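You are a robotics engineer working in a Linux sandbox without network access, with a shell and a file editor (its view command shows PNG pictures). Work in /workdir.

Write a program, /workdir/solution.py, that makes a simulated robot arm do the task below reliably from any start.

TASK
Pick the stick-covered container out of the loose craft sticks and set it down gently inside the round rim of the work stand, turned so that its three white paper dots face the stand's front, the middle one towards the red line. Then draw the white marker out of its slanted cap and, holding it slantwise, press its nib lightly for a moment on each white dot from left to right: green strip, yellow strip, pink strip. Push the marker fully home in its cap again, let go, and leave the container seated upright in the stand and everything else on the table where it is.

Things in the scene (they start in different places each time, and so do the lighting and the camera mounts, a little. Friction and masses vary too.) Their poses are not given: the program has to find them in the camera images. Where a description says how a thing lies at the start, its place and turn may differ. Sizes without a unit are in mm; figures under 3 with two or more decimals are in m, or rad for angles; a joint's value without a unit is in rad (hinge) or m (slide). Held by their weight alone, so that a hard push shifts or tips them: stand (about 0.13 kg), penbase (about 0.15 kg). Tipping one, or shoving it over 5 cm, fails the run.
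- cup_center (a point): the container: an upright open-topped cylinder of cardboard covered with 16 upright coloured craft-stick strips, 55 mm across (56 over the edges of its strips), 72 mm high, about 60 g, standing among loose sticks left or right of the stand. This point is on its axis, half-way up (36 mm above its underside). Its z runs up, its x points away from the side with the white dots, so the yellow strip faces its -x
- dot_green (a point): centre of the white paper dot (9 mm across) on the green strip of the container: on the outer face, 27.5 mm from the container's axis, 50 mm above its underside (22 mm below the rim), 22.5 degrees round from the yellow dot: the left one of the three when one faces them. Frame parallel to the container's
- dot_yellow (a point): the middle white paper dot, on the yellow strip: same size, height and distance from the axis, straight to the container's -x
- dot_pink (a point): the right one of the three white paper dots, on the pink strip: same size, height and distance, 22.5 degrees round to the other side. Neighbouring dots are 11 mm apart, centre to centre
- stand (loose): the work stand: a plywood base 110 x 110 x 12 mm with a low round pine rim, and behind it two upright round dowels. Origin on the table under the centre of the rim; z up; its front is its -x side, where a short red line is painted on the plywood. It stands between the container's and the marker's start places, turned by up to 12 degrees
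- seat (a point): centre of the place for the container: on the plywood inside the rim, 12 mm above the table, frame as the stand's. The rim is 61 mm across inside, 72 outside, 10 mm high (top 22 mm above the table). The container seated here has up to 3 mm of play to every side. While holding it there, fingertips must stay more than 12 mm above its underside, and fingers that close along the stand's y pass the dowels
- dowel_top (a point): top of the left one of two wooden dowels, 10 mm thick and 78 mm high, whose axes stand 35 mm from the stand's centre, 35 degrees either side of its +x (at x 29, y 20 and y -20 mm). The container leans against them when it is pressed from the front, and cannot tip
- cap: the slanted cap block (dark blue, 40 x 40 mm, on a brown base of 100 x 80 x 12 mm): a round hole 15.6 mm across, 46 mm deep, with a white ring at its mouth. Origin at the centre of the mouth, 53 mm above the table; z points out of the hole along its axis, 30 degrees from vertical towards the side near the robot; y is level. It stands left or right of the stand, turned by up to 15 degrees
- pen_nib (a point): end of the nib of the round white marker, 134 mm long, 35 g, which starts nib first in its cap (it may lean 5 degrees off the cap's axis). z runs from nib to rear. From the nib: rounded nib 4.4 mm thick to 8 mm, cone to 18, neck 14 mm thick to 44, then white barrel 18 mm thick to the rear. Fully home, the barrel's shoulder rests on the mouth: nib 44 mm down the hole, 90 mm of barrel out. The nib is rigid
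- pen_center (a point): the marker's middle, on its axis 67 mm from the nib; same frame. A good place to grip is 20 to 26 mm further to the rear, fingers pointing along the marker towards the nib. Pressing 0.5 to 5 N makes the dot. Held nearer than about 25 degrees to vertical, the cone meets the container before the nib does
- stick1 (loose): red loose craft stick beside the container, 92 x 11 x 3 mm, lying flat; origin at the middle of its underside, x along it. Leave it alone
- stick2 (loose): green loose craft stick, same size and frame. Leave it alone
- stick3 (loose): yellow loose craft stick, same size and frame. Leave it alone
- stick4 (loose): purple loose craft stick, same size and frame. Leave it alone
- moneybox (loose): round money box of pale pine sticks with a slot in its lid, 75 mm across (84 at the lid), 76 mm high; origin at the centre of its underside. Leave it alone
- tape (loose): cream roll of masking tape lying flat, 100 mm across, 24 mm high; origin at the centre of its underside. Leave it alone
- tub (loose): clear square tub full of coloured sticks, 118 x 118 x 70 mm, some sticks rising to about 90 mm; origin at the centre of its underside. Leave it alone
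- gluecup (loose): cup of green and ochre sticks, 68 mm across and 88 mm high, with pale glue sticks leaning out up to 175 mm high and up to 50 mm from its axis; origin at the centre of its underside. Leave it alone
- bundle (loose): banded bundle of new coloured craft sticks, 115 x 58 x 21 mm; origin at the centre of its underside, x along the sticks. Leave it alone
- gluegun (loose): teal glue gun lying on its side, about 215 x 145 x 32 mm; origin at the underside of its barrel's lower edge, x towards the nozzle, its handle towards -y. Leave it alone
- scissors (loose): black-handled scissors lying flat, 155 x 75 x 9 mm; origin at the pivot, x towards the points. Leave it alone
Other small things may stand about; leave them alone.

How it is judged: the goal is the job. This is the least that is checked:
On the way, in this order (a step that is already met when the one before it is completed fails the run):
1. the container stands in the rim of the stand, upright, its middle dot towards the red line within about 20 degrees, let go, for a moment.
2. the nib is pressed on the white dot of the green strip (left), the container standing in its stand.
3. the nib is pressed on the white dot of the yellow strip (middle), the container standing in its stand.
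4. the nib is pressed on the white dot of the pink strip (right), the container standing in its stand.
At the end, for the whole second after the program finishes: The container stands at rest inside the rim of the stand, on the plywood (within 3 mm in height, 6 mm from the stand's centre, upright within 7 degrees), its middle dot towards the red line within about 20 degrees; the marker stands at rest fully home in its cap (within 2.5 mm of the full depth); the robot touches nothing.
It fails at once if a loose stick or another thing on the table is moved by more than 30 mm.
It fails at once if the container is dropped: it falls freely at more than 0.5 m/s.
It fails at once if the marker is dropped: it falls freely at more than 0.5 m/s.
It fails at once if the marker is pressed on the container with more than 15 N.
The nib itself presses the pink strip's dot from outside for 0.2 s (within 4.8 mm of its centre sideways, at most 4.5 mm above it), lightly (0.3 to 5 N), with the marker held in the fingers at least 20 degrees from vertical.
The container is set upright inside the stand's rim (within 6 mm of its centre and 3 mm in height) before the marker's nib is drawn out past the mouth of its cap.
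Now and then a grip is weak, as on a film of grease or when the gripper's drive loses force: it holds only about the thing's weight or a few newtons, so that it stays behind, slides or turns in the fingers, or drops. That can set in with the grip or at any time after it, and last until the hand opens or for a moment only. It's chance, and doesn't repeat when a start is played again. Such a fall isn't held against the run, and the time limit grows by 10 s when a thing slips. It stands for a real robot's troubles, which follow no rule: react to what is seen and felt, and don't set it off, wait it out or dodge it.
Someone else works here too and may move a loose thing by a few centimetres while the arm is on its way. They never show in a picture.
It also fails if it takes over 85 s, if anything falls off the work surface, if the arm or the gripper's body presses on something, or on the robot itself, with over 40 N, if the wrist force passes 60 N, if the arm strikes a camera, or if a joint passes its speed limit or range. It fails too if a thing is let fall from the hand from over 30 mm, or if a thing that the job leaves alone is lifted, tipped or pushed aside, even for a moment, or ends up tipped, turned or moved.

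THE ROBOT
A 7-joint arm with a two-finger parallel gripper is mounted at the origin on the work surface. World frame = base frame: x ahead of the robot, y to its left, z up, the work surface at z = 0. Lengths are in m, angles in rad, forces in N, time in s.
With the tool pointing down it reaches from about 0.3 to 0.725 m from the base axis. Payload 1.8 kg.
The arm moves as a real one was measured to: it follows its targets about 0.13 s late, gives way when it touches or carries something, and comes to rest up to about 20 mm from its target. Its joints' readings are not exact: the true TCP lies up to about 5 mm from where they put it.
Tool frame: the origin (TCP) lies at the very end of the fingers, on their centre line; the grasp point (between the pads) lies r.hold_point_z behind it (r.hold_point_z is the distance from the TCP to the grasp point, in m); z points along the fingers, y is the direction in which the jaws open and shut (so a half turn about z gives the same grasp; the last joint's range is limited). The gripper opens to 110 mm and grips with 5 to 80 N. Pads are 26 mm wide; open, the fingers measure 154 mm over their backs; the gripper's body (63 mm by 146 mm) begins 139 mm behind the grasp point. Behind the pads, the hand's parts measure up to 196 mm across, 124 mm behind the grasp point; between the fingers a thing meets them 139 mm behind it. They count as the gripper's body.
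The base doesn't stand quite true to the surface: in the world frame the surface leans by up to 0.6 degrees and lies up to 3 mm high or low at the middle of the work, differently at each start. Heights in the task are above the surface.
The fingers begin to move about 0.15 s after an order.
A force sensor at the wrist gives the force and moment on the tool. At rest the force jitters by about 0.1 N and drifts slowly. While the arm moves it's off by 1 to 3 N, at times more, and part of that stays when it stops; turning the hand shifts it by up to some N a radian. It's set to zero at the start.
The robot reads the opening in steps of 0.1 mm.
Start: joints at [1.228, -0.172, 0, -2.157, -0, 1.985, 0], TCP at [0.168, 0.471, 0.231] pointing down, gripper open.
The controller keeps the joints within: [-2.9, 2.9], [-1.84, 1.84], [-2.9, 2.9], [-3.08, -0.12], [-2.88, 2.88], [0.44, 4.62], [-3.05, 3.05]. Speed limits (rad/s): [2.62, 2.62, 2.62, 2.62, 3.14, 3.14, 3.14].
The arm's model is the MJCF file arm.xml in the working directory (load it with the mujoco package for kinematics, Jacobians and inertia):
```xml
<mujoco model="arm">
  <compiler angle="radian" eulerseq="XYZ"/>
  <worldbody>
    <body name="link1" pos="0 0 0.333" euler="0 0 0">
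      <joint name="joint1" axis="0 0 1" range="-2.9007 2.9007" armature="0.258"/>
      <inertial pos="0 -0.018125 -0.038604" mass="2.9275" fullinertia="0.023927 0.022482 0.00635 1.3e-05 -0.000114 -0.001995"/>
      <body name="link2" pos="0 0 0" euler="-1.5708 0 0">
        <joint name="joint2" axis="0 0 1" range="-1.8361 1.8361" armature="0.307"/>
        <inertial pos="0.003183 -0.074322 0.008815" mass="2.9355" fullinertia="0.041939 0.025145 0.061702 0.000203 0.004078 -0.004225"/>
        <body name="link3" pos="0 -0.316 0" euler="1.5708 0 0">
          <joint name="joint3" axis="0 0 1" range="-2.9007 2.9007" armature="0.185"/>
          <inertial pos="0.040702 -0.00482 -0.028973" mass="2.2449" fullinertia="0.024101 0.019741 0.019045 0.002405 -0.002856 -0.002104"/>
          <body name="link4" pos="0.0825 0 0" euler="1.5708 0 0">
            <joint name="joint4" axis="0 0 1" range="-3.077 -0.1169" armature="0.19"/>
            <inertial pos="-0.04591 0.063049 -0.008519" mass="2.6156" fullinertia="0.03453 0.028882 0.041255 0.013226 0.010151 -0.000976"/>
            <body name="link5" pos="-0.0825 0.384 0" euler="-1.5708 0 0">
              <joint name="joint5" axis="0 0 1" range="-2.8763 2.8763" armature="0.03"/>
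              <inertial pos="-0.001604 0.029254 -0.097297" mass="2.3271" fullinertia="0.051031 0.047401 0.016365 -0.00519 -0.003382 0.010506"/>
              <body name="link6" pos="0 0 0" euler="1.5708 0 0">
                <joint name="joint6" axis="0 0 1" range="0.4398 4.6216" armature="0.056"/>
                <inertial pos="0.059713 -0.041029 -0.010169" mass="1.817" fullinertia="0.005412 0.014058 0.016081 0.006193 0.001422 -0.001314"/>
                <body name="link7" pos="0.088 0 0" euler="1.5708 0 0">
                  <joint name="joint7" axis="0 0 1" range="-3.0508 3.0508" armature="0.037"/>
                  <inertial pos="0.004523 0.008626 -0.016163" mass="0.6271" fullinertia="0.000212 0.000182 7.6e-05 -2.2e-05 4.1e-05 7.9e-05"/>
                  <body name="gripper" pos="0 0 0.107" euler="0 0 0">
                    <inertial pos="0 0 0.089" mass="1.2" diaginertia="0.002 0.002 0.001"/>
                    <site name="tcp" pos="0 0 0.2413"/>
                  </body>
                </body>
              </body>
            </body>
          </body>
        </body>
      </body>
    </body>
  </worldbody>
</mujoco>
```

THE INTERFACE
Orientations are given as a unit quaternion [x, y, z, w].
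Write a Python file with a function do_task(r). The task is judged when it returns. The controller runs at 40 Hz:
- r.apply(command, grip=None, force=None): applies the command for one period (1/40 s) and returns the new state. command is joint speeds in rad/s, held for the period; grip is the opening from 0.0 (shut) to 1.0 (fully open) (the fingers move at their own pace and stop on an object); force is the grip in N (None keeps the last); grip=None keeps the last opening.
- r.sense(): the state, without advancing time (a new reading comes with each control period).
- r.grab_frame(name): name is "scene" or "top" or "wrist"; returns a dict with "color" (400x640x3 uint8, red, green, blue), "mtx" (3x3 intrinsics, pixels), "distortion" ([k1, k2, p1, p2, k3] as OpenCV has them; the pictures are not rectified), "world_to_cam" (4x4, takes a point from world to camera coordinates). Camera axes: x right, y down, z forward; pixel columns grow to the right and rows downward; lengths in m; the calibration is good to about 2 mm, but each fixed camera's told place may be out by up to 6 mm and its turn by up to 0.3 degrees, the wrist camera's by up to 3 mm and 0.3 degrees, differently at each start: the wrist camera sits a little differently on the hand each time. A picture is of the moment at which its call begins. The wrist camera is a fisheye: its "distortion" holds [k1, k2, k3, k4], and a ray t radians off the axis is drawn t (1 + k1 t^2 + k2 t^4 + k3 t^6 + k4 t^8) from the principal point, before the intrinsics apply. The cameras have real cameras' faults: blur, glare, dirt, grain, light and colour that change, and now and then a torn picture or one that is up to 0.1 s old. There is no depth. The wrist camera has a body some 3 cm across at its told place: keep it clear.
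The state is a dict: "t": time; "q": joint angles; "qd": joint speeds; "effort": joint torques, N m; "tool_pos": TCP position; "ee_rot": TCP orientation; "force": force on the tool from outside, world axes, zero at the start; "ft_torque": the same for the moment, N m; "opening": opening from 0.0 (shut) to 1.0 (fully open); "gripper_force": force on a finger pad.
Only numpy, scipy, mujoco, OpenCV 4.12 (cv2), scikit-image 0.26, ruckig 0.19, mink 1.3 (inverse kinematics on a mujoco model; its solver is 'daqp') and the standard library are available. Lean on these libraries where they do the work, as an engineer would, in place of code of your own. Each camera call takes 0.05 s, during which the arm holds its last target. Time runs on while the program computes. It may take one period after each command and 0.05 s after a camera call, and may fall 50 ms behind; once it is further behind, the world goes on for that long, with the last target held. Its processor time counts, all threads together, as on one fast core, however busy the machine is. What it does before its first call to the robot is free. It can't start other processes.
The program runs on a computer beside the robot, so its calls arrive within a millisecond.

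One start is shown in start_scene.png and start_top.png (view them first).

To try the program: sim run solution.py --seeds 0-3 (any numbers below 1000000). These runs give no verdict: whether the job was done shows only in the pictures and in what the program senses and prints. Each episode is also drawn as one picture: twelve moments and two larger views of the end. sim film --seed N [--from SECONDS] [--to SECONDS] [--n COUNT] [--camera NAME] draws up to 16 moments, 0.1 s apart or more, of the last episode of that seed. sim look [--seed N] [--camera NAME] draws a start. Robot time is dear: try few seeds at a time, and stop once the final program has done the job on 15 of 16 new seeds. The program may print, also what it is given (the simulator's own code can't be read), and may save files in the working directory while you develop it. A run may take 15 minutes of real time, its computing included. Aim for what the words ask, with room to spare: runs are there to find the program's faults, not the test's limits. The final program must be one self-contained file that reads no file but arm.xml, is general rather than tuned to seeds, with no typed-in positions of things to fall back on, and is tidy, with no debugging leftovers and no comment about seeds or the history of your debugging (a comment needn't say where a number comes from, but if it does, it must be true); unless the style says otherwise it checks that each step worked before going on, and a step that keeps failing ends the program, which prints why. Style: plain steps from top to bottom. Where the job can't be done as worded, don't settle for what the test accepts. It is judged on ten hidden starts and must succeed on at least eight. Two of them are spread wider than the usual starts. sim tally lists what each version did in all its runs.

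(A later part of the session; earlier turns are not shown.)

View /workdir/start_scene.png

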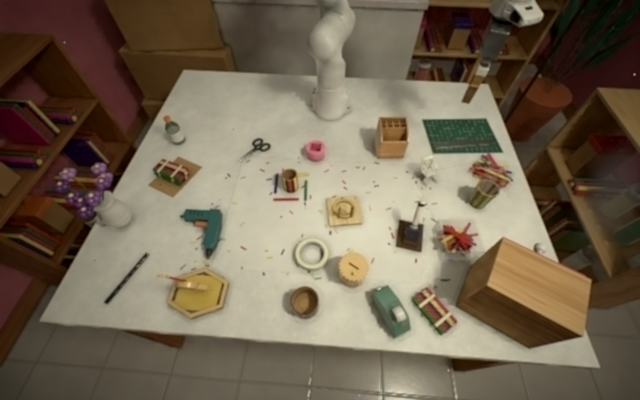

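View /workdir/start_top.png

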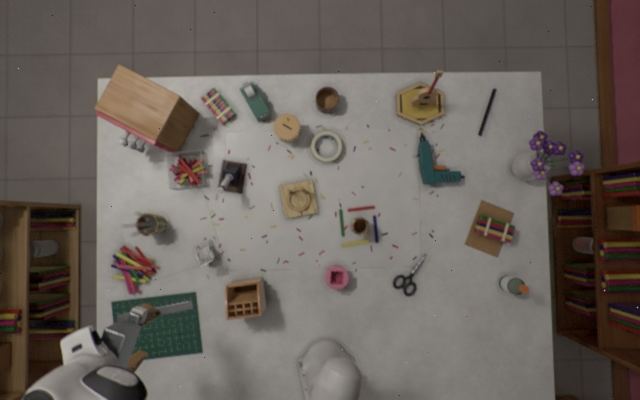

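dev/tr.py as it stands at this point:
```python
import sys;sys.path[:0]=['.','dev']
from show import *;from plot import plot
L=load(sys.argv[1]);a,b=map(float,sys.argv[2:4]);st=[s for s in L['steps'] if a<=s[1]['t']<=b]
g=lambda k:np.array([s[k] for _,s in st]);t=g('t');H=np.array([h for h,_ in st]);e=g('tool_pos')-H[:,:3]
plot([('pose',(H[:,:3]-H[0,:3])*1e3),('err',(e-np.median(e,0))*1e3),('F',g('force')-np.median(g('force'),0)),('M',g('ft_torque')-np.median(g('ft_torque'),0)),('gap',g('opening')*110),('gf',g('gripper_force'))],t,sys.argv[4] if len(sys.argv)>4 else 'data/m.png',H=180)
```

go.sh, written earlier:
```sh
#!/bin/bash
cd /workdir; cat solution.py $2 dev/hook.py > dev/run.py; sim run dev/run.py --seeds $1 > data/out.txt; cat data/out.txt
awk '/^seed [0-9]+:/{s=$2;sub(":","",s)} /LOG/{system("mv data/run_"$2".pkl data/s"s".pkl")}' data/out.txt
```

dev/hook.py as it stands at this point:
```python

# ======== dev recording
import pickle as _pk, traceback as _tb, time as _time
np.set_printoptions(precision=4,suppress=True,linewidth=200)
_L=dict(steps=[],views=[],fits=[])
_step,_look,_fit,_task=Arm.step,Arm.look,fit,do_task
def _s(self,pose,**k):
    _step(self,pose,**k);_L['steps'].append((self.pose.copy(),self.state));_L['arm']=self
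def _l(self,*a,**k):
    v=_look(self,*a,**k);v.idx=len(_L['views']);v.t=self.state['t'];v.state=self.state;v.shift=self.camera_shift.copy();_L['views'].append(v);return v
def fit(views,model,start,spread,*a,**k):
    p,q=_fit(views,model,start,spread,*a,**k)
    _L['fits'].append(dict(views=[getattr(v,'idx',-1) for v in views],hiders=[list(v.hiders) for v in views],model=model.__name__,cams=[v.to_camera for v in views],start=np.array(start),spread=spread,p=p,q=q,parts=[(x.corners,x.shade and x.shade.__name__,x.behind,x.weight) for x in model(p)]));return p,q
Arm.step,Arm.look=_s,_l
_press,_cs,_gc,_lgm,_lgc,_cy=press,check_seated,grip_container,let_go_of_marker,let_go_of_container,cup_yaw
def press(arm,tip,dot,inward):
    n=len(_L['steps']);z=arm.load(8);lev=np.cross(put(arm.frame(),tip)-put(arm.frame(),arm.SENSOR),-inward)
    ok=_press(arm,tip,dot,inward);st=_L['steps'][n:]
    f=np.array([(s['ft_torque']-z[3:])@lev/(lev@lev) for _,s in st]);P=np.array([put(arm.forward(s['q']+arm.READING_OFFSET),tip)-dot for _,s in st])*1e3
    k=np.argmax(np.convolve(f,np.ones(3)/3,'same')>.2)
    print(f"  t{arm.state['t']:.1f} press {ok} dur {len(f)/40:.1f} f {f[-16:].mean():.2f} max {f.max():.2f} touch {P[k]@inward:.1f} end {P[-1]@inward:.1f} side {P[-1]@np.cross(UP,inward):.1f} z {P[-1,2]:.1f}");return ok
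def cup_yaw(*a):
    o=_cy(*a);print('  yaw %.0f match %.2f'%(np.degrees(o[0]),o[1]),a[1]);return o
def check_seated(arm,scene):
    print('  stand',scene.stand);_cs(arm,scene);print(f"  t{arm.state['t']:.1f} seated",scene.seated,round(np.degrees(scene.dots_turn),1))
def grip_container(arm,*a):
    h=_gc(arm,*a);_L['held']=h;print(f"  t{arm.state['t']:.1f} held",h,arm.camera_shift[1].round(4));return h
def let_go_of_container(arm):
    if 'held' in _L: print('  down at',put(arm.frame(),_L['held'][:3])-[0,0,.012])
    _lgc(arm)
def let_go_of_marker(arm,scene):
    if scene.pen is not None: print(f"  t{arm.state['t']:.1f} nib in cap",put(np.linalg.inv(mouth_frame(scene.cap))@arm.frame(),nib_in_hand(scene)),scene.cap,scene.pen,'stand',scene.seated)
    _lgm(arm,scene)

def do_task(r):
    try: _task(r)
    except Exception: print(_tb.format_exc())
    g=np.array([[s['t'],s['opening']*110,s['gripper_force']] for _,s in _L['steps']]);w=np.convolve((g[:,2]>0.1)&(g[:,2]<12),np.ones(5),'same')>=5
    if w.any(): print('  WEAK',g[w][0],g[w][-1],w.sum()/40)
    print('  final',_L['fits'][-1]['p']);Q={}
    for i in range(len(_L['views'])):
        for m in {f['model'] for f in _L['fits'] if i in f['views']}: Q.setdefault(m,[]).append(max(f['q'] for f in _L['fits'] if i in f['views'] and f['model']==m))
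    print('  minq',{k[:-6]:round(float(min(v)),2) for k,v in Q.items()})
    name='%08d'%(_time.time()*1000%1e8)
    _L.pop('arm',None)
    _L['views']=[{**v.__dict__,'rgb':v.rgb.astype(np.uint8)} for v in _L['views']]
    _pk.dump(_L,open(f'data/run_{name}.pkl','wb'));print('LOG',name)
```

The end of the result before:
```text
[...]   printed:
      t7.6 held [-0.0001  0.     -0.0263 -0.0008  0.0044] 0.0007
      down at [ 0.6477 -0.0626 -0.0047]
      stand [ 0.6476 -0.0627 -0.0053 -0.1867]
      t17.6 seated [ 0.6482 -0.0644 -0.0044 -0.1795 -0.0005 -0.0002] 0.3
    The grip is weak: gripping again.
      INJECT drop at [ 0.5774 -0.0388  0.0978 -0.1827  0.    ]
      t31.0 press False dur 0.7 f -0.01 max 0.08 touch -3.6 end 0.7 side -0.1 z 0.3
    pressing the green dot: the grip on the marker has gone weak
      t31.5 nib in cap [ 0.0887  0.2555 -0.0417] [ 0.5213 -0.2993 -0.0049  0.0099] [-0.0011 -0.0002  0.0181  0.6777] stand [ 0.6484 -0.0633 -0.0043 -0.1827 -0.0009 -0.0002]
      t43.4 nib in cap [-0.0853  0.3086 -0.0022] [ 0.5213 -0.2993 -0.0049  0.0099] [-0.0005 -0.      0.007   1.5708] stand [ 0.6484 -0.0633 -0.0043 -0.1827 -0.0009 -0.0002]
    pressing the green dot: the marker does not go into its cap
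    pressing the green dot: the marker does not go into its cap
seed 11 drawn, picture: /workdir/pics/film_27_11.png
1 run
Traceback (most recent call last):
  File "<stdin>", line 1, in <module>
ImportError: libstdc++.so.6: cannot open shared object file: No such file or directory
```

```bash
cd /workdir; cat > dev/t_ruck.py <<'E'
import cv2,mujoco,mink,ruckig,numpy as np
rng=np.random.default_rng(0);bad=0
for k in range(100000):
    ch=rng.normal(size=5)*10**rng.uniform(-5,0,5)*(rng.random(5)<.5)*[.3,.3,.3,2,.5]
    if abs(ch).max()<1e-5: continue
    sp=rng.choice([.007,.01,.013,.02,.025,.035,.05,.09,.1,.13,.14,.2,.3,.4,.55]);a,j=(1.5,10.) if sp>.5 else (1.,5.) if sp>.12 else (1.,2.5)
    L=np.array([[sp]*3+[2,.8],[a]*3+[5,2],[j]*3+[25,10]]);g,l=ruckig.InputParameter(1),ruckig.Trajectory(1);g.current_position,g.target_position=[0.],[1.]
    g.max_velocity,g.max_acceleration,g.max_jerk=1/(abs(ch)/L).max(1,keepdims=True)
    try: ruckig.Ruckig(1).calculate(g,l);assert abs(l.at_time(l.duration)[0][0]-1)<1e-6
    except Exception as e: bad+=1;last=(ch,e)
print('ruckig failures',bad,last if bad else '')
E
python dev/t_ruck.py
python - <<'E'
h=open('dev/hook.py').read()
h=h.replace("_L['arm']=self","_L['arm']=self\n    if self.state['t']>globals().get('TMAX',84.3): raise TimeoutError")
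h=h.replace("def do_task(r):","""_mih,_cih=marker_in_hand,centre_in_hole
def marker_in_hand(u,pen,j):
    o=_mih(u,pen,j)
    if o[1]: print(f'  t{u.t:.1f} SLIP',pen,'->',o[0])
    return o
def centre_in_hole(arm,scene,ac):
    g=lambda:put(np.linalg.inv(mouth_frame(scene.cap))@arm.frame(),nib_in_hand(scene))*1e3
    a=g();_cih(arm,scene,ac);print(f"  t{arm.state['t']:.1f} centre",a.round(1),g().round(1))
def do_task(r):""")
open('dev/hook.py','w').write(h)
E
(echo "WHEN=150;TMAX=68"; cat dev/drop.py) > dev/x.py; dev/go.sh 11 dev/x.py | grep -v -e yaw -e File -e '\^' ; python dev/show.py 11 18 40; python dev/tr.py 11 43 68 data/m2.png
```

View /workdir/data/m.png

View /workdir/data/m2.png

```text
ruckig failures 0 
seed 11: ran (69.42 s, 1.09 s of it while the program computed)
  peaks (forces smoothed over 0.04 s; joint_speed as a share of its limit): {'wrist_N': 8.34, 'joint_speed': 0.75}
  printed:
      t7.7 held [-0.0001  0.     -0.0263 -0.001  -0.0017] 0.0007
      down at [ 0.648  -0.0629 -0.0048]
      stand [ 0.6478 -0.0629 -0.0054 -0.1822]
      t17.7 seated [ 0.6487 -0.0645 -0.0043 -0.1784 -0.0007 -0.0002] 0.2
      INJECT drop at [ 0.5775 -0.0389  0.098  -0.1819  0.    ]
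      t30.1 press False dur 0.7 f -0.01 max 0.11 touch -3.7 end 0.8 side -0.1 z 0.3
    pressing the green dot: the grip on the marker has gone weak
      t30.6 nib in cap [ 0.0891  0.2554 -0.0419] [ 0.5214 -0.2993 -0.0049  0.0107] [-0.0007 -0.0003  0.0182  0.6724] stand [ 0.6489 -0.0635 -0.0043 -0.1819 -0.0011 -0.0001]
      t42.3 nib in cap [-0.1198  0.2353  0.0184] [ 0.5214 -0.2993 -0.0049  0.0107] [-0.0003  0.      0.0071  1.5708] stand [ 0.6489 -0.0635 -0.0043 -0.1819 -0.0011 -0.0001]
      t59.0 centre [  1.7  -0.1 -14.6] [  1.2  -0.3 -14.4]
      t62.6 centre [  1.7  -0.1 -14.4] [  0.9  -0.9 -14.6]
      t64.9 centre [  0.5  -0.7 -14.5] [  0.   -1.1 -14.4]
    pressing the green dot: the marker does not go into its cap
    Traceback (most recent call last):
    TimeoutError
    
      WEAK [36.2083 42.0489  4.7422] [50.0167 19.8776  0.4057] 1.55
      final [ 0.5204 -0.3038 -0.0049  0.0319]
      minq {'cup': 0.68, 'held_cup': 0.69, 'stand': 0.94, 'seated': 0.86, 'capped': 0.63, 'cap': 0.86, 'held_pen': 0.62, 'lying_pen': 0.77}
    LOG 22100748
seed 11 drawn, picture: /workdir/pics/film_28_11.png
1 run
```

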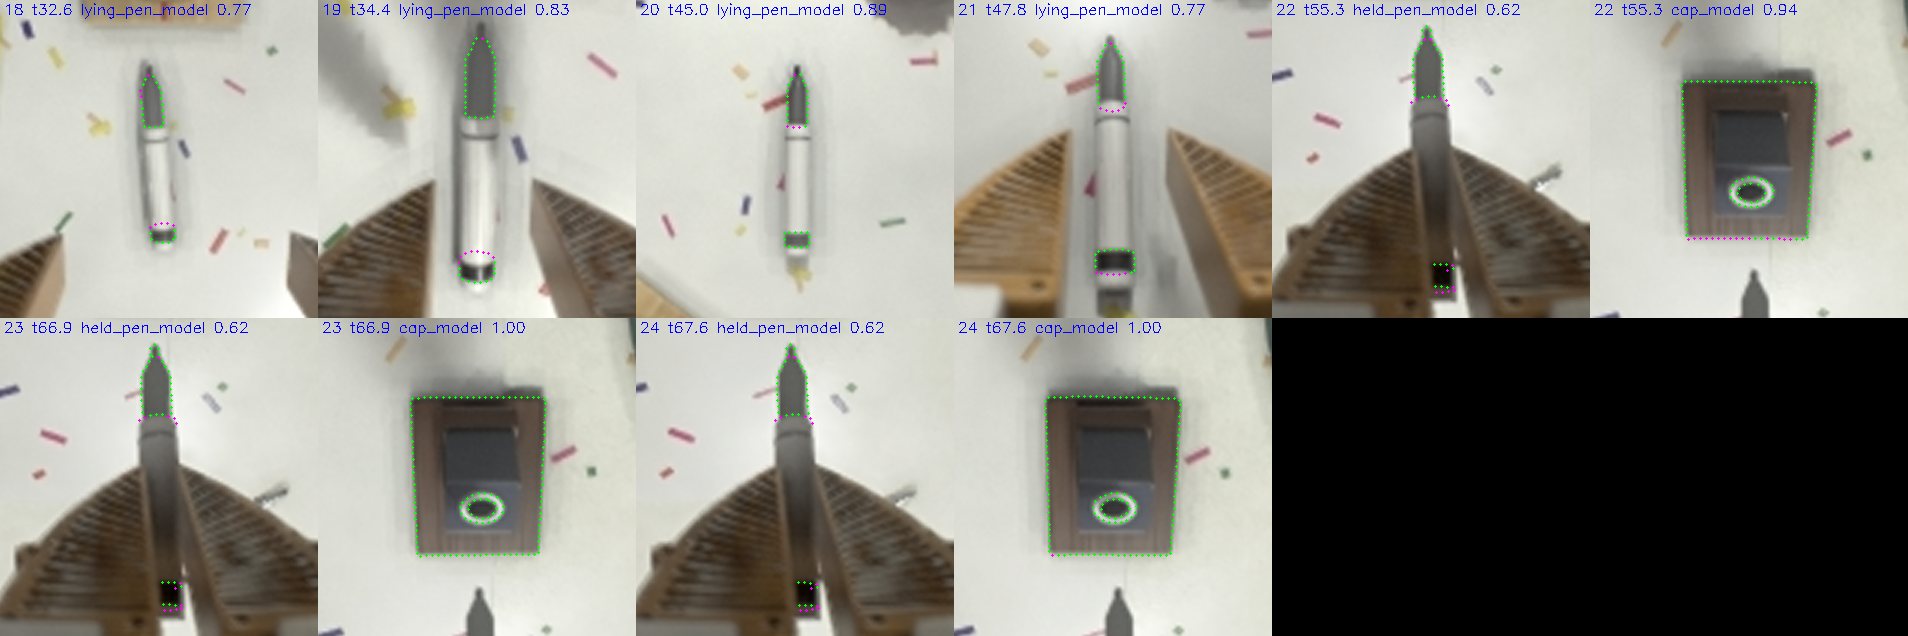

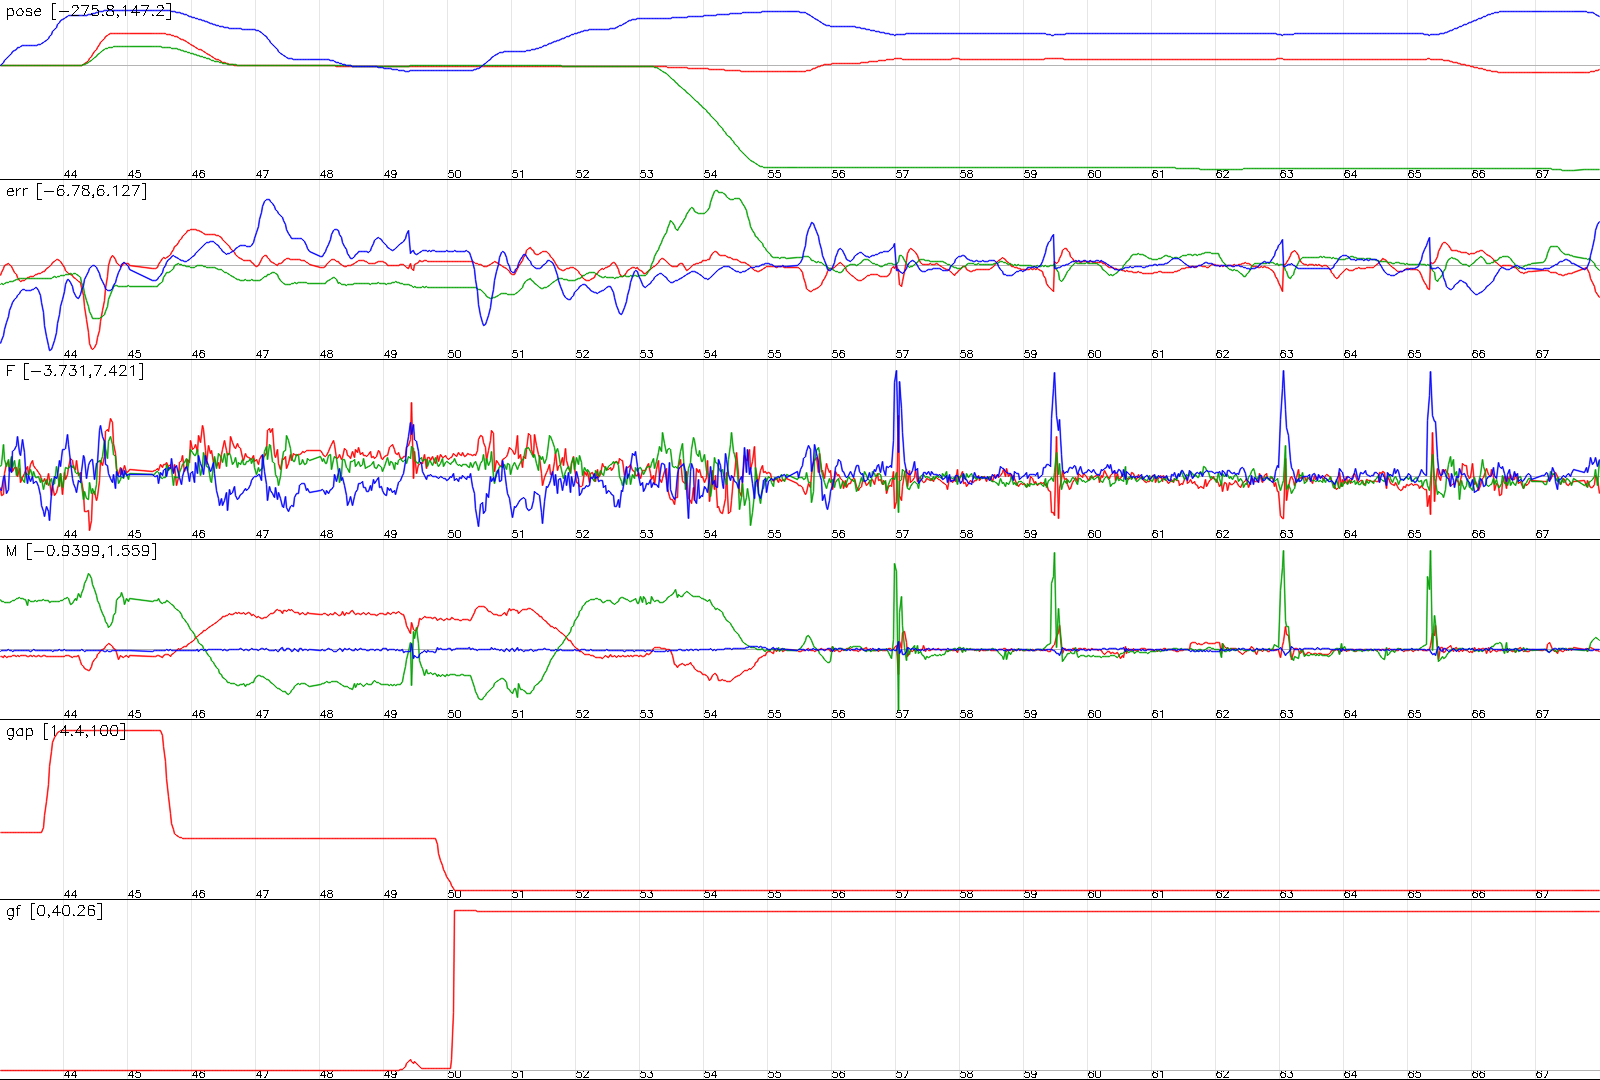

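```bash
cd /workdir && sed -n 1,620p solution.py
```

```bash
cd /workdir && sed -n 620,1300p solution.py
```

```bash
cd /workdir && cat dev/hook.py dev/go.sh dev/drop.py dev/tr.py dev/ed.py; sim tally
```

```text
"""Seat the stick-covered container in its stand, dot its three paper dots, and cap the marker again.

Lengths are in m, angles in rad. A hand pose is (x, y, z, yaw, tilt): the TCP, the heading of the
wrist camera's side of the hand, and how far the fingers point forward from straight down.
"""
import copy
from collections import namedtuple
from types import SimpleNamespace

import cv2
import mink
import mujoco
import numpy as np
import ruckig
from scipy.spatial.transform import Rotation

DT = 1 / 40
UP = np.array([0.0, 0.0, 1.0])
FULL_OPENING = 0.110

CUP_RADIUS, CUP_HEIGHT, DOT_HEIGHT = 0.0275, 0.072, 0.050
CUP_WIDTH = 2 * CUP_RADIUS
SEAT_HEIGHT, RIM_TOP = 0.012, 0.022
MOUTH_HEIGHT, CAP_SLANT = 0.053, np.radians(30)
PEN_LENGTH, PEN_WIDTH, PEN_DEPTH, NIB_RADIUS = 0.134, 0.018, 0.044, 0.0022
PEN_GRIP = 0.077
STRIP = np.radians(22.5)
DOTS = (("green", -STRIP), ("yellow", 0.0), ("pink", STRIP))


class Failed(Exception):
    """A step did not work and the program cannot go on."""


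class Retry(Exception):
    """This try at a step did not work."""


class Slipped(Retry):
    """What the hand holds has shifted in the fingers or left them."""


# ---------------------------------------------------------------- geometry

def frame(origin, yaw=0.0, tilt=0.0):
    """A frame turned about the vertical by yaw, its z leaning towards its -x by tilt."""
    c, s, ct, st = np.cos(yaw), np.sin(yaw), np.cos(tilt), np.sin(tilt)
    return np.array([[c * ct, -s, -c * st, origin[0]],
                     [s * ct, c, -s * st, origin[1]],
                     [st, 0, ct, origin[2]],
                     [0, 0, 0, 1.0]])


def put(T, points):
    return np.asarray(points) @ T[:3, :3].T + T[:3, 3]


def wrap(angle):
    return (angle + np.pi) % (2 * np.pi) - np.pi


def hand_pose(position, yaw=0.0, tilt=0.0):
    return np.r_[position, yaw, tilt]


def hand_frame(pose):
    """Frame at the TCP with z up the fingers and x towards the camera."""
    return frame(pose, pose[3], pose[4])


def pose_holding(local, target, yaw, tilt=0.0):
    """The hand pose that brings a point given in the hand's frame to a target."""
    return hand_pose(target - put(frame(np.zeros(3), yaw, tilt), local), yaw, tilt)


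def rings(radius, *heights, n=24):
    a = np.arange(n) * 2 * np.pi / n
    return np.vstack([np.c_[radius * np.cos(a), radius * np.sin(a), np.full(n, z)] for z in heights])


def grid(xs, ys, zs):
    return np.array(np.meshgrid(xs, ys, zs), float).reshape(3, -1).T


# ---------------------------------------------------------------- arm

class Arm:
    """Moves the hand along smooth paths, making up for the arm's softness and joint friction."""

    # Measured on this arm: its springs and dampers, joint friction, and the readings' offsets.
    JOINT_K, JOINT_D = np.array([40, 30, 50, 25, 35, 25, 10]), np.array([4, 6, 5, 5, 3, 2, 1])
    FLANGE_K, FLANGE_D = np.repeat([400, 15], 3), np.repeat([37, 2], 3)
    FRICTION = np.array([0.8, 1.4, 0.7, 0.85, 1.05, 0.5, 0.38])
    READING_OFFSET = np.array([0, 3.0, 5.0, 8.7, -3.9, -0.9, 0]) * 1e-3
    EASY_SPEED = np.array([1.8, 1.8, 1.8, 1.8, 1.2, 1.8, 2.1])
    FLIP = np.diag([1.0, -1.0, -1.0, 1.0])
    SENSOR = np.array([0, 0, 0.2413])

    def __init__(self, r):
        self.r = r
        self.model = mujoco.MjModel.from_xml_path("arm.xml")
        self.plan, self.scratch = mink.Configuration(self.model), mink.Configuration(self.model)
        self.reach = mink.FrameTask("tcp", "site", position_cost=1.0, orientation_cost=0.5)
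        self.elbow_up = mink.PostureTask(self.model, cost=[0, 0, 0.3, 0, 0.003, 0, 0])
        self.elbow_up.set_target(np.zeros(7))
        self.ranges = mink.ConfigurationLimit(self.model, min_distance_from_limits=0.05)
        self.speeds = mink.VelocityLimit(self.model, {"joint5": 2.3 * DT / 2})
        self.state = r.sense()
        self.target = self.state["q"].copy()
        self.plan.update(self.target + self.READING_OFFSET)
        self.path = [self.target.copy()] * 4
        self.bias = np.zeros(7)
        self.felt = [np.zeros(6)]
        self.grip_force = 0.0
        self.mount = np.linalg.inv(r.grab_frame("wrist")["world_to_cam"] @ self.forward(self.target))
        self.camera_shift = np.zeros(3)
        T = self.frame()
        self.pose = hand_pose(T[:3, 3], np.arctan2(T[1, 0], T[0, 0]), np.arcsin(T[2, 0]))

    def forward(self, q):
        self.scratch.update(q)
        return self.scratch.get_transform_frame_to_world("tcp", "site").as_matrix() @ self.FLIP

    def frame(self):
        """Where the hand is now."""
        return self.forward(self.state["q"] + self.READING_OFFSET)

    def gap(self):
        return self.state["opening"] * FULL_OPENING

    def solve(self, joints, pose, limits):
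        """Bring the joints to a hand pose nearby."""
        self.reach.set_target(mink.SE3.from_matrix(hand_frame(pose) @ self.FLIP))
        for _ in range(2):
            dq = mink.solve_ik(joints, [self.reach, self.elbow_up], 1.0, "daqp", damping=1e-4, limits=limits)
            joints.integrate_inplace(dq, 1.0)

    def can_follow(self, *poses):
        """Whether the hand can go through these poses in straight lines without straightening the wrist."""
        self.scratch.update(self.plan.q)
        for start, end in zip((self.pose, *poses), poses):
            for pose in np.linspace(start, end, 25):
                self.solve(self.scratch, pose, [self.ranges])
                if (np.linalg.norm(self.reach.compute_error(self.scratch)) > 0.003
                        or abs(self.scratch.q[5] - np.pi) < 0.12):
                    return False
        return True

    def step(self, pose, **fingers):
        """Follow the path to its next pose for one control period."""
        self.pose = np.array(pose, float)
        self.solve(self.plan, self.pose, [self.ranges, self.speeds])
        self.path = self.path[1:] + [self.plan.q - self.READING_OFFSET]
        q0, q1, q2, q3 = self.path
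        speed, acceleration = (q3 - q2) / DT, (q3 - 2 * q2 + q1) / DT ** 2
        error, speed_error = q1 - self.state["q"], (q2 - q0) / (2 * DT) - self.state["qd"]

        J, inertial = np.zeros((6, 7)), np.zeros(7)
        mujoco.mj_jacBody(self.model, self.plan.data, J[:3], J[3:], self.model.body("gripper").id)
        mujoco.mj_forward(self.model, self.plan.data)
        mujoco.mj_mulM(self.model, self.plan.data, inertial, acceleration)
        stiffness = np.diag(self.JOINT_K) + J.T * self.FLANGE_K @ J
        damping = np.diag(self.JOINT_D) + J.T * self.FLANGE_D @ J
        torque = inertial + damping @ speed + 0.8 * self.FRICTION * np.tanh((speed + 12 * error) / 0.01)
        self.bias = np.clip(self.bias + 8 * DT * np.clip(error, -0.004, 0.004), -0.04, 0.04)
        wanted = q3 + np.linalg.solve(stiffness, torque) + 2 * error + 0.07 * speed_error + self.bias
        wanted = np.clip(wanted, *(self.model.jnt_range + [0.02, -0.02]).T)

        command = np.clip((wanted - self.target) / DT, -2.4, 2.4)
        self.target += command * DT
        self.state = self.r.apply(command, **fingers)
        self.felt = self.felt[-11:] + [np.r_[self.state["force"], self.state["ft_torque"]]]

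    def move(self, pose, speed=0.55, until=None):
        """Move in a straight line. Returns True if `until` stopped the move early."""
        start, change = self.pose, pose - self.pose
        if abs(change).max() < 1e-5:
            return False
        acceleration, jerk = (1.5, 10.0) if speed > 0.5 else (1.0, 5.0) if speed > 0.12 else (1.0, 2.5)
        limits = np.array([[speed] * 3 + [2.0, 0.8], [acceleration] * 3 + [5.0, 2.0], [jerk] * 3 + [25.0, 10.0]])
        goal, line = ruckig.InputParameter(1), ruckig.Trajectory(1)
        goal.current_position, goal.target_position = [0.0], [1.0]
        goal.max_velocity, goal.max_acceleration, goal.max_jerk = 1 / (abs(change) / limits).max(1, keepdims=True)
        ruckig.Ruckig(1).calculate(goal, line)
        t, pace = 0.0, 1.0
        while t < line.duration:
            t += pace * DT
            (share,), (rate,), _ = line.at_time(min(t, line.duration))
            self.step(start + share * change)
            if until is not None and until():
                braking = int(pace * rate / goal.max_acceleration[0] / (3 * DT))
                for fading in np.linspace(pace, 0, braking + 2)[1:-1]:
                    self.step(self.pose + fading * rate * DT * change)
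                return True
            # Slow down where a joint would race, as the forearm does with the wrist nearly straight.
            haste = (abs(self.path[-1] - self.path[-2]) / DT / self.EASY_SPEED).max()
            pace = np.clip(pace / max(haste, 0.87), 0.03, 1.0)
        return False

    def shift(self, offset, speed=0.55, until=None):
        return self.move(self.pose + np.r_[offset, 0, 0], speed, until)

    def rise_to(self, z):
        self.shift(max(z - self.pose[2], 0) * UP)

    def wait(self, seconds):
        for _ in range(round(seconds / DT)):
            self.step(self.pose)

    def yield_to_contact(self):
        """Stay where the hand has got to instead of pushing on."""
        self.step(np.r_[self.frame()[:3, 3], self.pose[3:]])

    def load(self, periods=3):
        """Mean force and moment of the last periods."""
        return np.mean(self.felt[-periods:], axis=0)

    def pushed_back(self, direction, newtons):
        """A test for a force against `direction` beyond the one felt now."""
        zero = self.load(6)
        return lambda: (zero - self.load(2))[:3] @ direction > newtons

    def feeler(self, point, direction):
        """A reading of the force against `direction` at a point in the hand, beyond the one felt now.

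        It comes from the wrist's moment, which is far steadier than its force.
        """
        lever, zero = np.cross(self.frame()[:3, :3] @ (self.SENSOR - point), direction), self.load(8)
        return lambda: (self.load(2) - zero)[3:] @ lever / (lever @ lever)

    def open(self, gap):
        self.step(self.pose, grip=gap / FULL_OPENING)

    def close(self, width, newtons):
        """Close softly on a thing of this width, anew if the grip is weak. Returns whether it is firm."""
        self.grip_force = newtons
        for tries_left in (2, 1, 0):
            for gap in np.arange(width + 0.010, width - 0.008, -0.06 * DT):
                self.step(self.pose, grip=gap / FULL_OPENING, force=newtons)
            self.step(self.pose, grip=0.0)
            self.wait(0.3)
            if self.holds(width) or not self.has(width) or not tries_left:
                return self.holds(width)
            print("The grip is weak: gripping again.")
            self.open(width + 0.027)
            self.wait(0.5)

    def has(self, width):
        return width - 0.008 < self.gap() < width + 0.004

    def holds(self, width):
        return self.has(width) and self.state["gripper_force"] > 0.75 * self.grip_force

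    def look(self):
        """A wrist picture, taken at rest."""
        self.wait(0.175)
        shots = [self.r.grab_frame("wrist") for _ in range(3)]
        as_read = np.linalg.inv(self.mount @ shots[1]["world_to_cam"])
        hand = self.frame() @ np.linalg.inv(self.forward(self.state["q"])) @ as_read
        g = self.gap() / 2
        finger = np.vstack([grid([-0.013, 0.013], [g, g + 0.004], [0]),
                            grid([-0.015, 0.015], [g, g + 0.038], [0.11])])
        fingers = [put(hand, finger), put(hand, finger * [1, -1, 1])]
        return View(shots, hand @ frame(self.camera_shift) @ self.mount, hand, fingers)


# ---------------------------------------------------------------- pictures

class View:
    """The median of three pictures, which drops tears and grain, with the camera's calibration.

    A wrist view also has the hand's frame and the `hiders`, convex shapes that are in the way.
    """

    def __init__(self, shots, camera, hand=None, hiders=()):
        a, b, c = (shot["color"] for shot in shots)
        self.rgb = np.maximum(np.minimum(a, b), np.minimum(np.maximum(a, b), c)).astype(np.float32)
        self.mtx = np.asarray(shots[0]["mtx"], float)
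        self.distortion = np.asarray(shots[0]["distortion"], float)
        self.to_camera, self.eye = np.linalg.inv(camera), camera[:3, 3]
        self.fisheye, self.hiders, self.hand = hand is not None, list(hiders), hand

    def from_hand(self):
        """This view in the hand's frame."""
        view, to_hand = copy.copy(self), np.linalg.inv(self.hand)
        view.to_camera, view.eye = self.to_camera @ self.hand, put(to_hand, self.eye)
        view.hiders = [put(to_hand, shape) for shape in self.hiders]
        return view

    def rays(self, points):
        c = put(self.to_camera, points)
        return c[..., :2] / np.maximum(c[..., 2:], 1e-3)

    def project(self, points):
        rays = self.rays(points).reshape(-1, 1, 2)
        if self.fisheye:
            pixels = cv2.fisheye.distortPoints(rays, self.mtx, self.distortion)
        else:
            pixels, _ = cv2.projectPoints(cv2.convertPointsToHomogeneous(rays), np.zeros(3), np.zeros(3),
                                          self.mtx, self.distortion)
        return pixels.reshape(points.shape[:-1] + (2,))

    def colour(self, pixels):
        return cv2.remap(self.rgb, pixels.astype(np.float32), None, cv2.INTER_LINEAR,
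                         borderMode=cv2.BORDER_REPLICATE)

    def hidden(self, points, shapes):
        """Which points lie within the outline of one of the convex shapes."""
        rays, hidden = self.rays(points), np.zeros(points.shape[:-1], bool)
        for shape in shapes:
            hull = cv2.convexHull(self.rays(shape).astype(np.float32))[:, 0]
            edge = np.roll(hull, -1, axis=0) - hull
            normal = np.c_[edge[:, 1], -edge[:, 0]] / np.hypot(*edge.T)[:, None]
            hidden |= (rays @ normal.T - (hull * normal).sum(1) < 0.5 / self.mtx[0, 0]).all(-1)
        return hidden


CELL = 0.003


def table_map(view, z):
    """The picture laid flat at height z, its colours relative to the table's around them."""
    x, y = np.meshgrid(np.arange(0.25, 0.86, CELL), np.arange(-0.56, 0.56, CELL), indexing="ij")
    rgb = view.colour(view.project(np.dstack([x, y, np.full_like(x, z)])))
    small = cv2.resize(rgb, None, fx=1 / 3, fy=1 / 3, interpolation=cv2.INTER_AREA).astype(np.uint8)
    table = cv2.resize(cv2.medianBlur(small, 27), rgb.shape[1::-1]).astype(np.float32)
    return x, y, cv2.GaussianBlur(rgb, (0, 0), 0.7) / (table + 1)


def mean_over(image, region, yaw=0.0):
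    """At every cell of a map, its mean over the region(u, v) around that cell."""
    u, v = np.mgrid[-27:28, -27:28] * CELL
    kernel = region(u * np.cos(yaw) + v * np.sin(yaw), v * np.cos(yaw) - u * np.sin(yaw)).astype(np.float32)
    return cv2.filter2D(image, -1, kernel / kernel.sum(), borderType=cv2.BORDER_REPLICATE)


def survey(r):
    """Rough poses (x, y, z, yaw) of the stand and the cap, and likely places of the container."""
    shots = [r.grab_frame("top") for _ in range(3)]
    view = View(shots, np.linalg.inv(shots[0]["world_to_cam"]))
    x, y, rgb = table_map(view, SEAT_HEIGHT)
    reachable = (x > 0.36) & (np.hypot(x, y) < 0.8) & (abs(y) < 0.43)

    def rectangle(name, image, half_x, half_y):
        def band(near, far):
            return lambda u, v: np.digitize(np.maximum(abs(u) - half_x, abs(v) - half_y), [near, far]) == 1
        yaws = np.radians(np.arange(-24, 25, 6))
        score = reachable * np.array([mean_over(image, band(-0.016, -0.002), yaw)
                                      - mean_over(image, band(0.003, 0.014), yaw) for yaw in yaws])
        if score.max() < 0.4:
            raise Failed(f"the {name} is not in the top picture")
        k, i, j = np.unravel_index(score.argmax(), score.shape)
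        return np.array([x[i, j], y[i, j], 0, yaws[k]])

    (R, G, B), light = cv2.split(rgb), rgb.mean(2)
    wood = np.clip((np.minimum(R, 1.15 * G) - B) / (light + 0.05) / 0.15, 0, 1) * np.clip((light - 0.35) / 0.15, 0, 1)
    dark = np.clip((0.85 - G) / 0.3, 0, 1) * np.clip(1 + (R - G) / 0.08, 0, 1)
    stand, cap = rectangle("stand", wood, 0.055, 0.055), rectangle("cap", dark, 0.05, 0.04)

    x, y, rgb = table_map(view, CUP_HEIGHT)
    (R, G, B), light = cv2.split(rgb), rgb.mean(2)
    brown = (np.clip((0.75 - B) / 0.3, 0, 1) * np.clip((R - B) / (light + 0.05) / 0.2, 0, 1)
             * np.clip(1 + (R - G) / 0.05, 0, 1))
    solid = np.clip((0.8 - rgb.min(2)) / 0.3, 0, 1)
    score = (mean_over(brown, lambda u, v: np.hypot(u, v) < 0.023)
             - mean_over(solid, lambda u, v: abs(np.hypot(u, v) - 0.042) < 0.007))
    score *= reachable & ((y - stand[1]) * np.sign(stand[1] - cap[1]) > 0.06)
    cups = []
    for _ in range(2):
        i, j = np.unravel_index(score.argmax(), score.shape)
        cups.append(np.array([x[i, j], y[i, j], 0]))
        score *= np.hypot(x - x[i, j], y - y[i, j]) > 0.06
    mouth = put(frame(cap, cap[3]), [-0.012, 0, 0])
    return stand, np.r_[mouth, cap[3]], cups


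# A model maps a thing's pose to convex parts. A part's outline shows as a drop in its `shade`
# from inside to outside, except where it is `behind` other parts of the model.
Part = namedtuple("Part", "corners shade behind weight", defaults=((), 1.0))


def wooden(rgb):
    return 2 * (rgb[..., 0] - rgb[..., 2])


def pale(rgb):
    return rgb.min(-1)


def dark(rgb):
    return -rgb.min(-1)


def cardboard(rgb):
    return rgb[..., 0]


def hollow(rgb):
    return -rgb[..., 0]


def red(rgb):
    return rgb[..., 0] - rgb[..., 1]


def stand_model(p):
    """p: x, y, z, yaw."""
    return [Part(put(frame(p, p[3]), grid([-0.0545, 0.0545], [-0.0545, 0.0545], [0, SEAT_HEIGHT])), wooden)]


def cup_model(p):
    """p: x, y, z of the underside's centre."""
    return [Part(rings(0.0278, 0, CUP_HEIGHT, n=32) + p[:3], dark),
            Part(rings(0.023, CUP_HEIGHT, n=32) + p[:3], hollow)]


def held_cup_model(p):
    """p: the underside's centre in the hand's frame, the lean about its y, the turn about the axis."""
    cup = frame(p, 0, p[3]) @ frame(np.zeros(3), p[4])
    rim = Part(rings(0.0256, CUP_HEIGHT, n=32), cardboard, (), 0.5)
    rear_strip = Part(grid([CUP_RADIUS], [-0.0054, 0.0054], [0, CUP_HEIGHT]), red)
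    return [part._replace(corners=put(cup, part.corners)) for part in cup_model(np.zeros(3)) + [rim, rear_strip]]


def seated_model(p):
    """p: the stand's pose, then the container's x and y from the seat."""
    outside, inside = cup_model(p[:3] + np.r_[p[4:6], SEAT_HEIGHT])
    return [outside._replace(weight=0.3), inside, stand_model(p)[0]._replace(behind=(0,))]


def mouth_frame(cap):
    return frame(cap[:3] + MOUTH_HEIGHT * UP, cap[3], CAP_SLANT)


def cap_model(p):
    """p: x, y, z of the table under the mouth, yaw."""
    mouth = mouth_frame(p)
    return [Part(put(mouth, grid([-0.02, 0.02], [-0.02, 0.02], [-0.05, 0])), None),
            Part(put(frame(p, p[3]), grid([-0.0445, 0.0555], [-0.0397, 0.0397], [0, 0.012])), dark, (0,), 0.5),
            Part(put(mouth, rings(0.012, 0.0005)), pale),
            Part(put(mouth, rings(0.0078, 0.0005)), dark)]


def capped_pen_frame(p):
    """The marker's frame, at its nib, for a pose of capped_model."""
    lean = np.eye(4)
    lean[:3, :3] = Rotation.from_rotvec([p[4], p[5], 0]).as_matrix()
    return mouth_frame(p) @ lean @ frame((p[6] - PEN_DEPTH) * UP)


def capped_model(p):
    """p: the cap's pose, the marker's lean about the cap's x and y, and how far it is from home."""
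    block, base, ring, _ = cap_model(p)
    pen = capped_pen_frame(p)
    return [block, base._replace(behind=(0, 3)), ring._replace(behind=(3,)),
            Part(put(pen, rings(0.009, PEN_DEPTH, PEN_LENGTH, n=16)), pale, (), 0.5),
            Part(put(pen, rings(0.009, 0.119, 0.128, n=16)), dark, (5,)),
            Part(put(pen, rings(0.009, 0.128, PEN_LENGTH, n=16)), pale, (), 0.5)]


def held_pen_frame(p):
    return frame(p, 0, p[3]) @ frame(-PEN_GRIP * UP)


def pen_parts(pen):
    """The dark nib and neck, and the arcs where the barrel begins and where its band begins and ends."""
    nib = np.vstack([rings(0.0012, 0.0003, n=8), rings(NIB_RADIUS, NIB_RADIUS, 0.008, n=8)])
    neck = np.vstack([rings(NIB_RADIUS, 0.008, n=16), rings(0.007, 0.018, PEN_DEPTH + 0.003, n=16)])
    parts = [Part(put(pen, nib), dark, (1,)), Part(put(pen, neck), dark, (2, 3))]
    for z, shade in ((PEN_DEPTH, pale), (0.119, dark), (0.128, pale)):
        parts += [Part(put(pen, rings(0.009, z, n=16)), shade, (len(parts) + 1,), 3.0),
                  Part(put(pen, rings(0.009, z + 0.003, PEN_LENGTH, n=16)), None)]
    return parts


def held_pen_model(p):
    """p: the gripped point of the marker in the hand's frame, and its slant from the fingers."""
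    return pen_parts(held_pen_frame(p))


def lying_pen_model(p):
    """p: the marker's gripping point, and the heading of its nib."""
    pen = frame(p, p[3], np.pi / 2) @ frame(-PEN_GRIP * UP)
    neck = np.vstack([rings(NIB_RADIUS, 0.008, n=16), rings(0.007, 0.018, PEN_DEPTH, n=16)])
    return [Part(put(pen, neck), dark), Part(put(pen, rings(0.009, 0.119, 0.128, n=16)), dark)]


def corners(parts):
    return np.vstack([part.corners for part in parts])


def outline(view, parts, spacing):
    """Points on the visible outlines, as blends of corners, with outward normals and part numbers."""
    everything, rows, first = corners(parts), [], 0
    for k, part in enumerate(parts):
        if part.shade is not None:
            a = first + cv2.convexHull(view.rays(part.corners).astype(np.float32), returnPoints=False)[:, 0]
            b = np.roll(a, -1)
            edge = view.project(everything[b]) - view.project(everything[a])
            length = np.r_[0, np.cumsum(np.hypot(*edge.T))]
            along = np.arange(spacing / 2, length[-1], spacing)
            i = np.searchsorted(length, along) - 1
            u, n = (along - length[i]) / np.diff(length)[i], np.arange(len(i))
            blend = np.zeros((len(i), len(everything)))
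            blend[n, a[i]], blend[n, b[i]] = 1 - u, u
            normal = np.c_[edge[i, 1], -edge[i, 0]] / np.diff(length)[i, None]
            seen = ~view.hidden(blend @ everything, [parts[j].corners for j in part.behind] + view.hiders)
            rows.append((blend[seen], normal[seen], np.full(seen.sum(), k)))
        first += len(part.corners)
    return [np.concatenate(column) for column in zip(*rows)]


def contrast(view, parts, which, pixels, across):
    """The drop in each part's shade across its outline, and the brightness there."""
    inner, outer = view.colour(pixels - across), view.colour(pixels + across)
    drop = np.zeros(pixels.shape[:2])
    for k in np.unique(which):
        drop[:, which == k] = parts[k].shade(inner[:, which == k]) - parts[k].shade(outer[:, which == k])
    return drop, (inner + outer).mean(-1) / 2 + 10


def search(view, model, p, shifts):
    """The pose, of p moved by each of the shifts, whose outlines stand out best, and its score."""
    parts = model(p)
    blend, normal, which = outline(view, parts, 4.0)
    if len(which) < 5:
        return p, -1.0
    pixels = view.project(blend @ corners(parts) + shifts[:, None])
    drop, light = contrast(view, parts, which, pixels, 1.5 * normal)
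    score = np.tanh(drop / light / 0.2) @ np.array([part.weight for part in parts])[which]
    return p + np.r_[shifts[score.argmax()], np.zeros(len(p) - 3)], score.max()


def find_edges(view, parts, which, pixels, normal, span):
    """Offset along each normal to the nearest strong edge, in pixels, and that edge's strength (0 to 1)."""
    offsets, n = np.arange(-span, span + 0.01, 0.25), np.arange(len(which))
    drop, light = contrast(view, parts, which, pixels + offsets[:, None, None] * normal, 0.75 * normal)
    before, at, after = drop[:-2], drop[1:-1], drop[2:]
    peaks = np.where((at >= before) & (at > after), at, 0)
    i = (peaks * np.exp(-0.5 * (offsets[1:-1, None] / span) ** 2)).argmax(0)
    fraction = (after - before)[i, n] / np.maximum(2 * (2 * at - before - after)[i, n], 1e-6)
    return offsets[i + 1] + 0.25 * np.clip(fraction, -1, 1), np.clip(peaks[i, n] / light[i + 1, n] / 0.15, 0, 1)


def fit(views, model, start, spread, prior=None):
    """Fit a model's outlines to the edges in the views, its pose expected within `spread` of `prior`.

    Returns the pose and the share of the outlines that lies on an edge.
    """
    p = np.array(start, float)
    prior = p.copy() if prior is None else prior
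    for span in (4, 3, 2.5, 2, 2):
        parts = model(p)
        weight = np.array([part.weight for part in parts])
        nudged = np.array([corners(parts)] + [corners(model(p + 1e-5 * e)) for e in np.eye(len(p))])
        rows = []
        for view in views:
            blend, normal, which = outline(view, parts, 2.0)
            if len(which) < 10:
                return p, 0.0
            pixels = view.project(blend @ nudged)
            slope = ((pixels[1:] - pixels[0]) * normal).sum(-1).T / 1e-5
            # The extra unknowns let blur swell or shrink each outline a little.
            rows.append((np.c_[slope, np.eye(len(parts))[which]], weight[which],
                         *find_edges(view, parts, which, pixels[0], normal, span)))
        A, trust, offset, strength = (np.concatenate(column) for column in zip(*rows))
        pull = 1 / np.r_[spread, np.full(len(parts), 0.25)] ** 2
        change = np.zeros(len(pull))
        for _ in range(6):
            weighted = A.T * trust * strength / (1 + ((offset - A @ change) / (0.25 * span)) ** 2)
            change = np.linalg.solve(weighted @ A + np.diag(pull),
                                     weighted @ offset + pull * np.r_[prior - p, np.zeros(len(parts))])
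        p = p + change[:len(p)]
    return p, np.average((strength > 0.2) & (abs(offset - A @ change) < 0.7), weights=trust)


YELLOW, PINK, BLACK, PURPLE = (0.85, 0.78, 0.25), (0.85, 0.25, 0.38), (0.17, 0.17, 0.17), (0.25, 0.18, 0.52)
ORANGE, GREEN, RED = (0.9, 0.45, 0.2), (0.2, 0.5, 0.2), (0.8, 0.17, 0.17)
# The container's strips, anticlockwise from above, beginning with the one under the middle dot.
STRIPS = np.array([YELLOW, PINK, BLACK, PURPLE, ORANGE, GREEN, YELLOW, BLACK,
                   RED, BLACK, YELLOW, PINK, ORANGE, PURPLE, BLACK, GREEN])


def cup_yaw(views, base, near=None):
    """The container's yaw from the colours of its strips, and how well they match (up to 1)."""
    from_x = np.radians(np.arange(360.0))
    outward = np.c_[np.cos(from_x), np.sin(from_x), np.zeros(360)]
    wall = base + CUP_RADIUS * outward + np.arange(0.014, 0.043, 0.004)[:, None, None] * UP
    pattern = STRIPS[np.round(from_x / STRIP).astype(int) % 16]
    pattern = np.mean([np.roll(pattern, k, axis=0) for k in range(-5, 6)], axis=0)
    turned = np.array([np.roll(pattern, 180 + k, axis=0) for k in range(360)])
    match = np.zeros(360)
    for view in views:
        sight = view.eye - wall[3]
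        facing = (sight * outward).sum(1) / np.linalg.norm(sight, axis=1)
        weight = np.clip(facing / facing.max() - 0.45, 0, 1) * ~view.hidden(wall[3], view.hiders)
        weight /= weight.sum() + 1e-9

        def centred(colours):
            colours = colours - 0.6 * colours.mean(-1, keepdims=True)
            colours = (colours - (weight @ colours)[..., None, :]) * np.sqrt(weight)[:, None]
            return colours / (np.linalg.norm(colours, axis=(-2, -1), keepdims=True) + 1e-9)
        match += (centred(turned) * centred(view.colour(view.project(wall)).mean(0))).sum((1, 2)) / len(views)
    if near is not None:
        match[abs(wrap(from_x - near)) > np.radians(30)] = -1
    return wrap(from_x[match.argmax()]), match.max()


# ---------------------------------------------------------------- looking for things

# `spread` is how far each number of a thing's pose may be from what is expected.
Thing = namedtuple("Thing", "name model spread")
CUP = Thing("container", cup_model, [0.05, 0.05, 0.005])
STAND = Thing("stand", stand_model, [0.05, 0.05, 0.003, 0.3])
SEATED = Thing("stand with the container", seated_model, [0.05, 0.05, 0.004, 0.3, 0.003, 0.003])
CAP = Thing("cap", cap_model, [0.05, 0.05, 0.003, 0.3])
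CAPPED = Thing("cap with the marker", capped_model, [0.05, 0.05, 0.003, 0.3, 0.06, 0.06, 0.001])
GOOD_FIT = 0.42
SAFE_HEIGHT = 0.165
```

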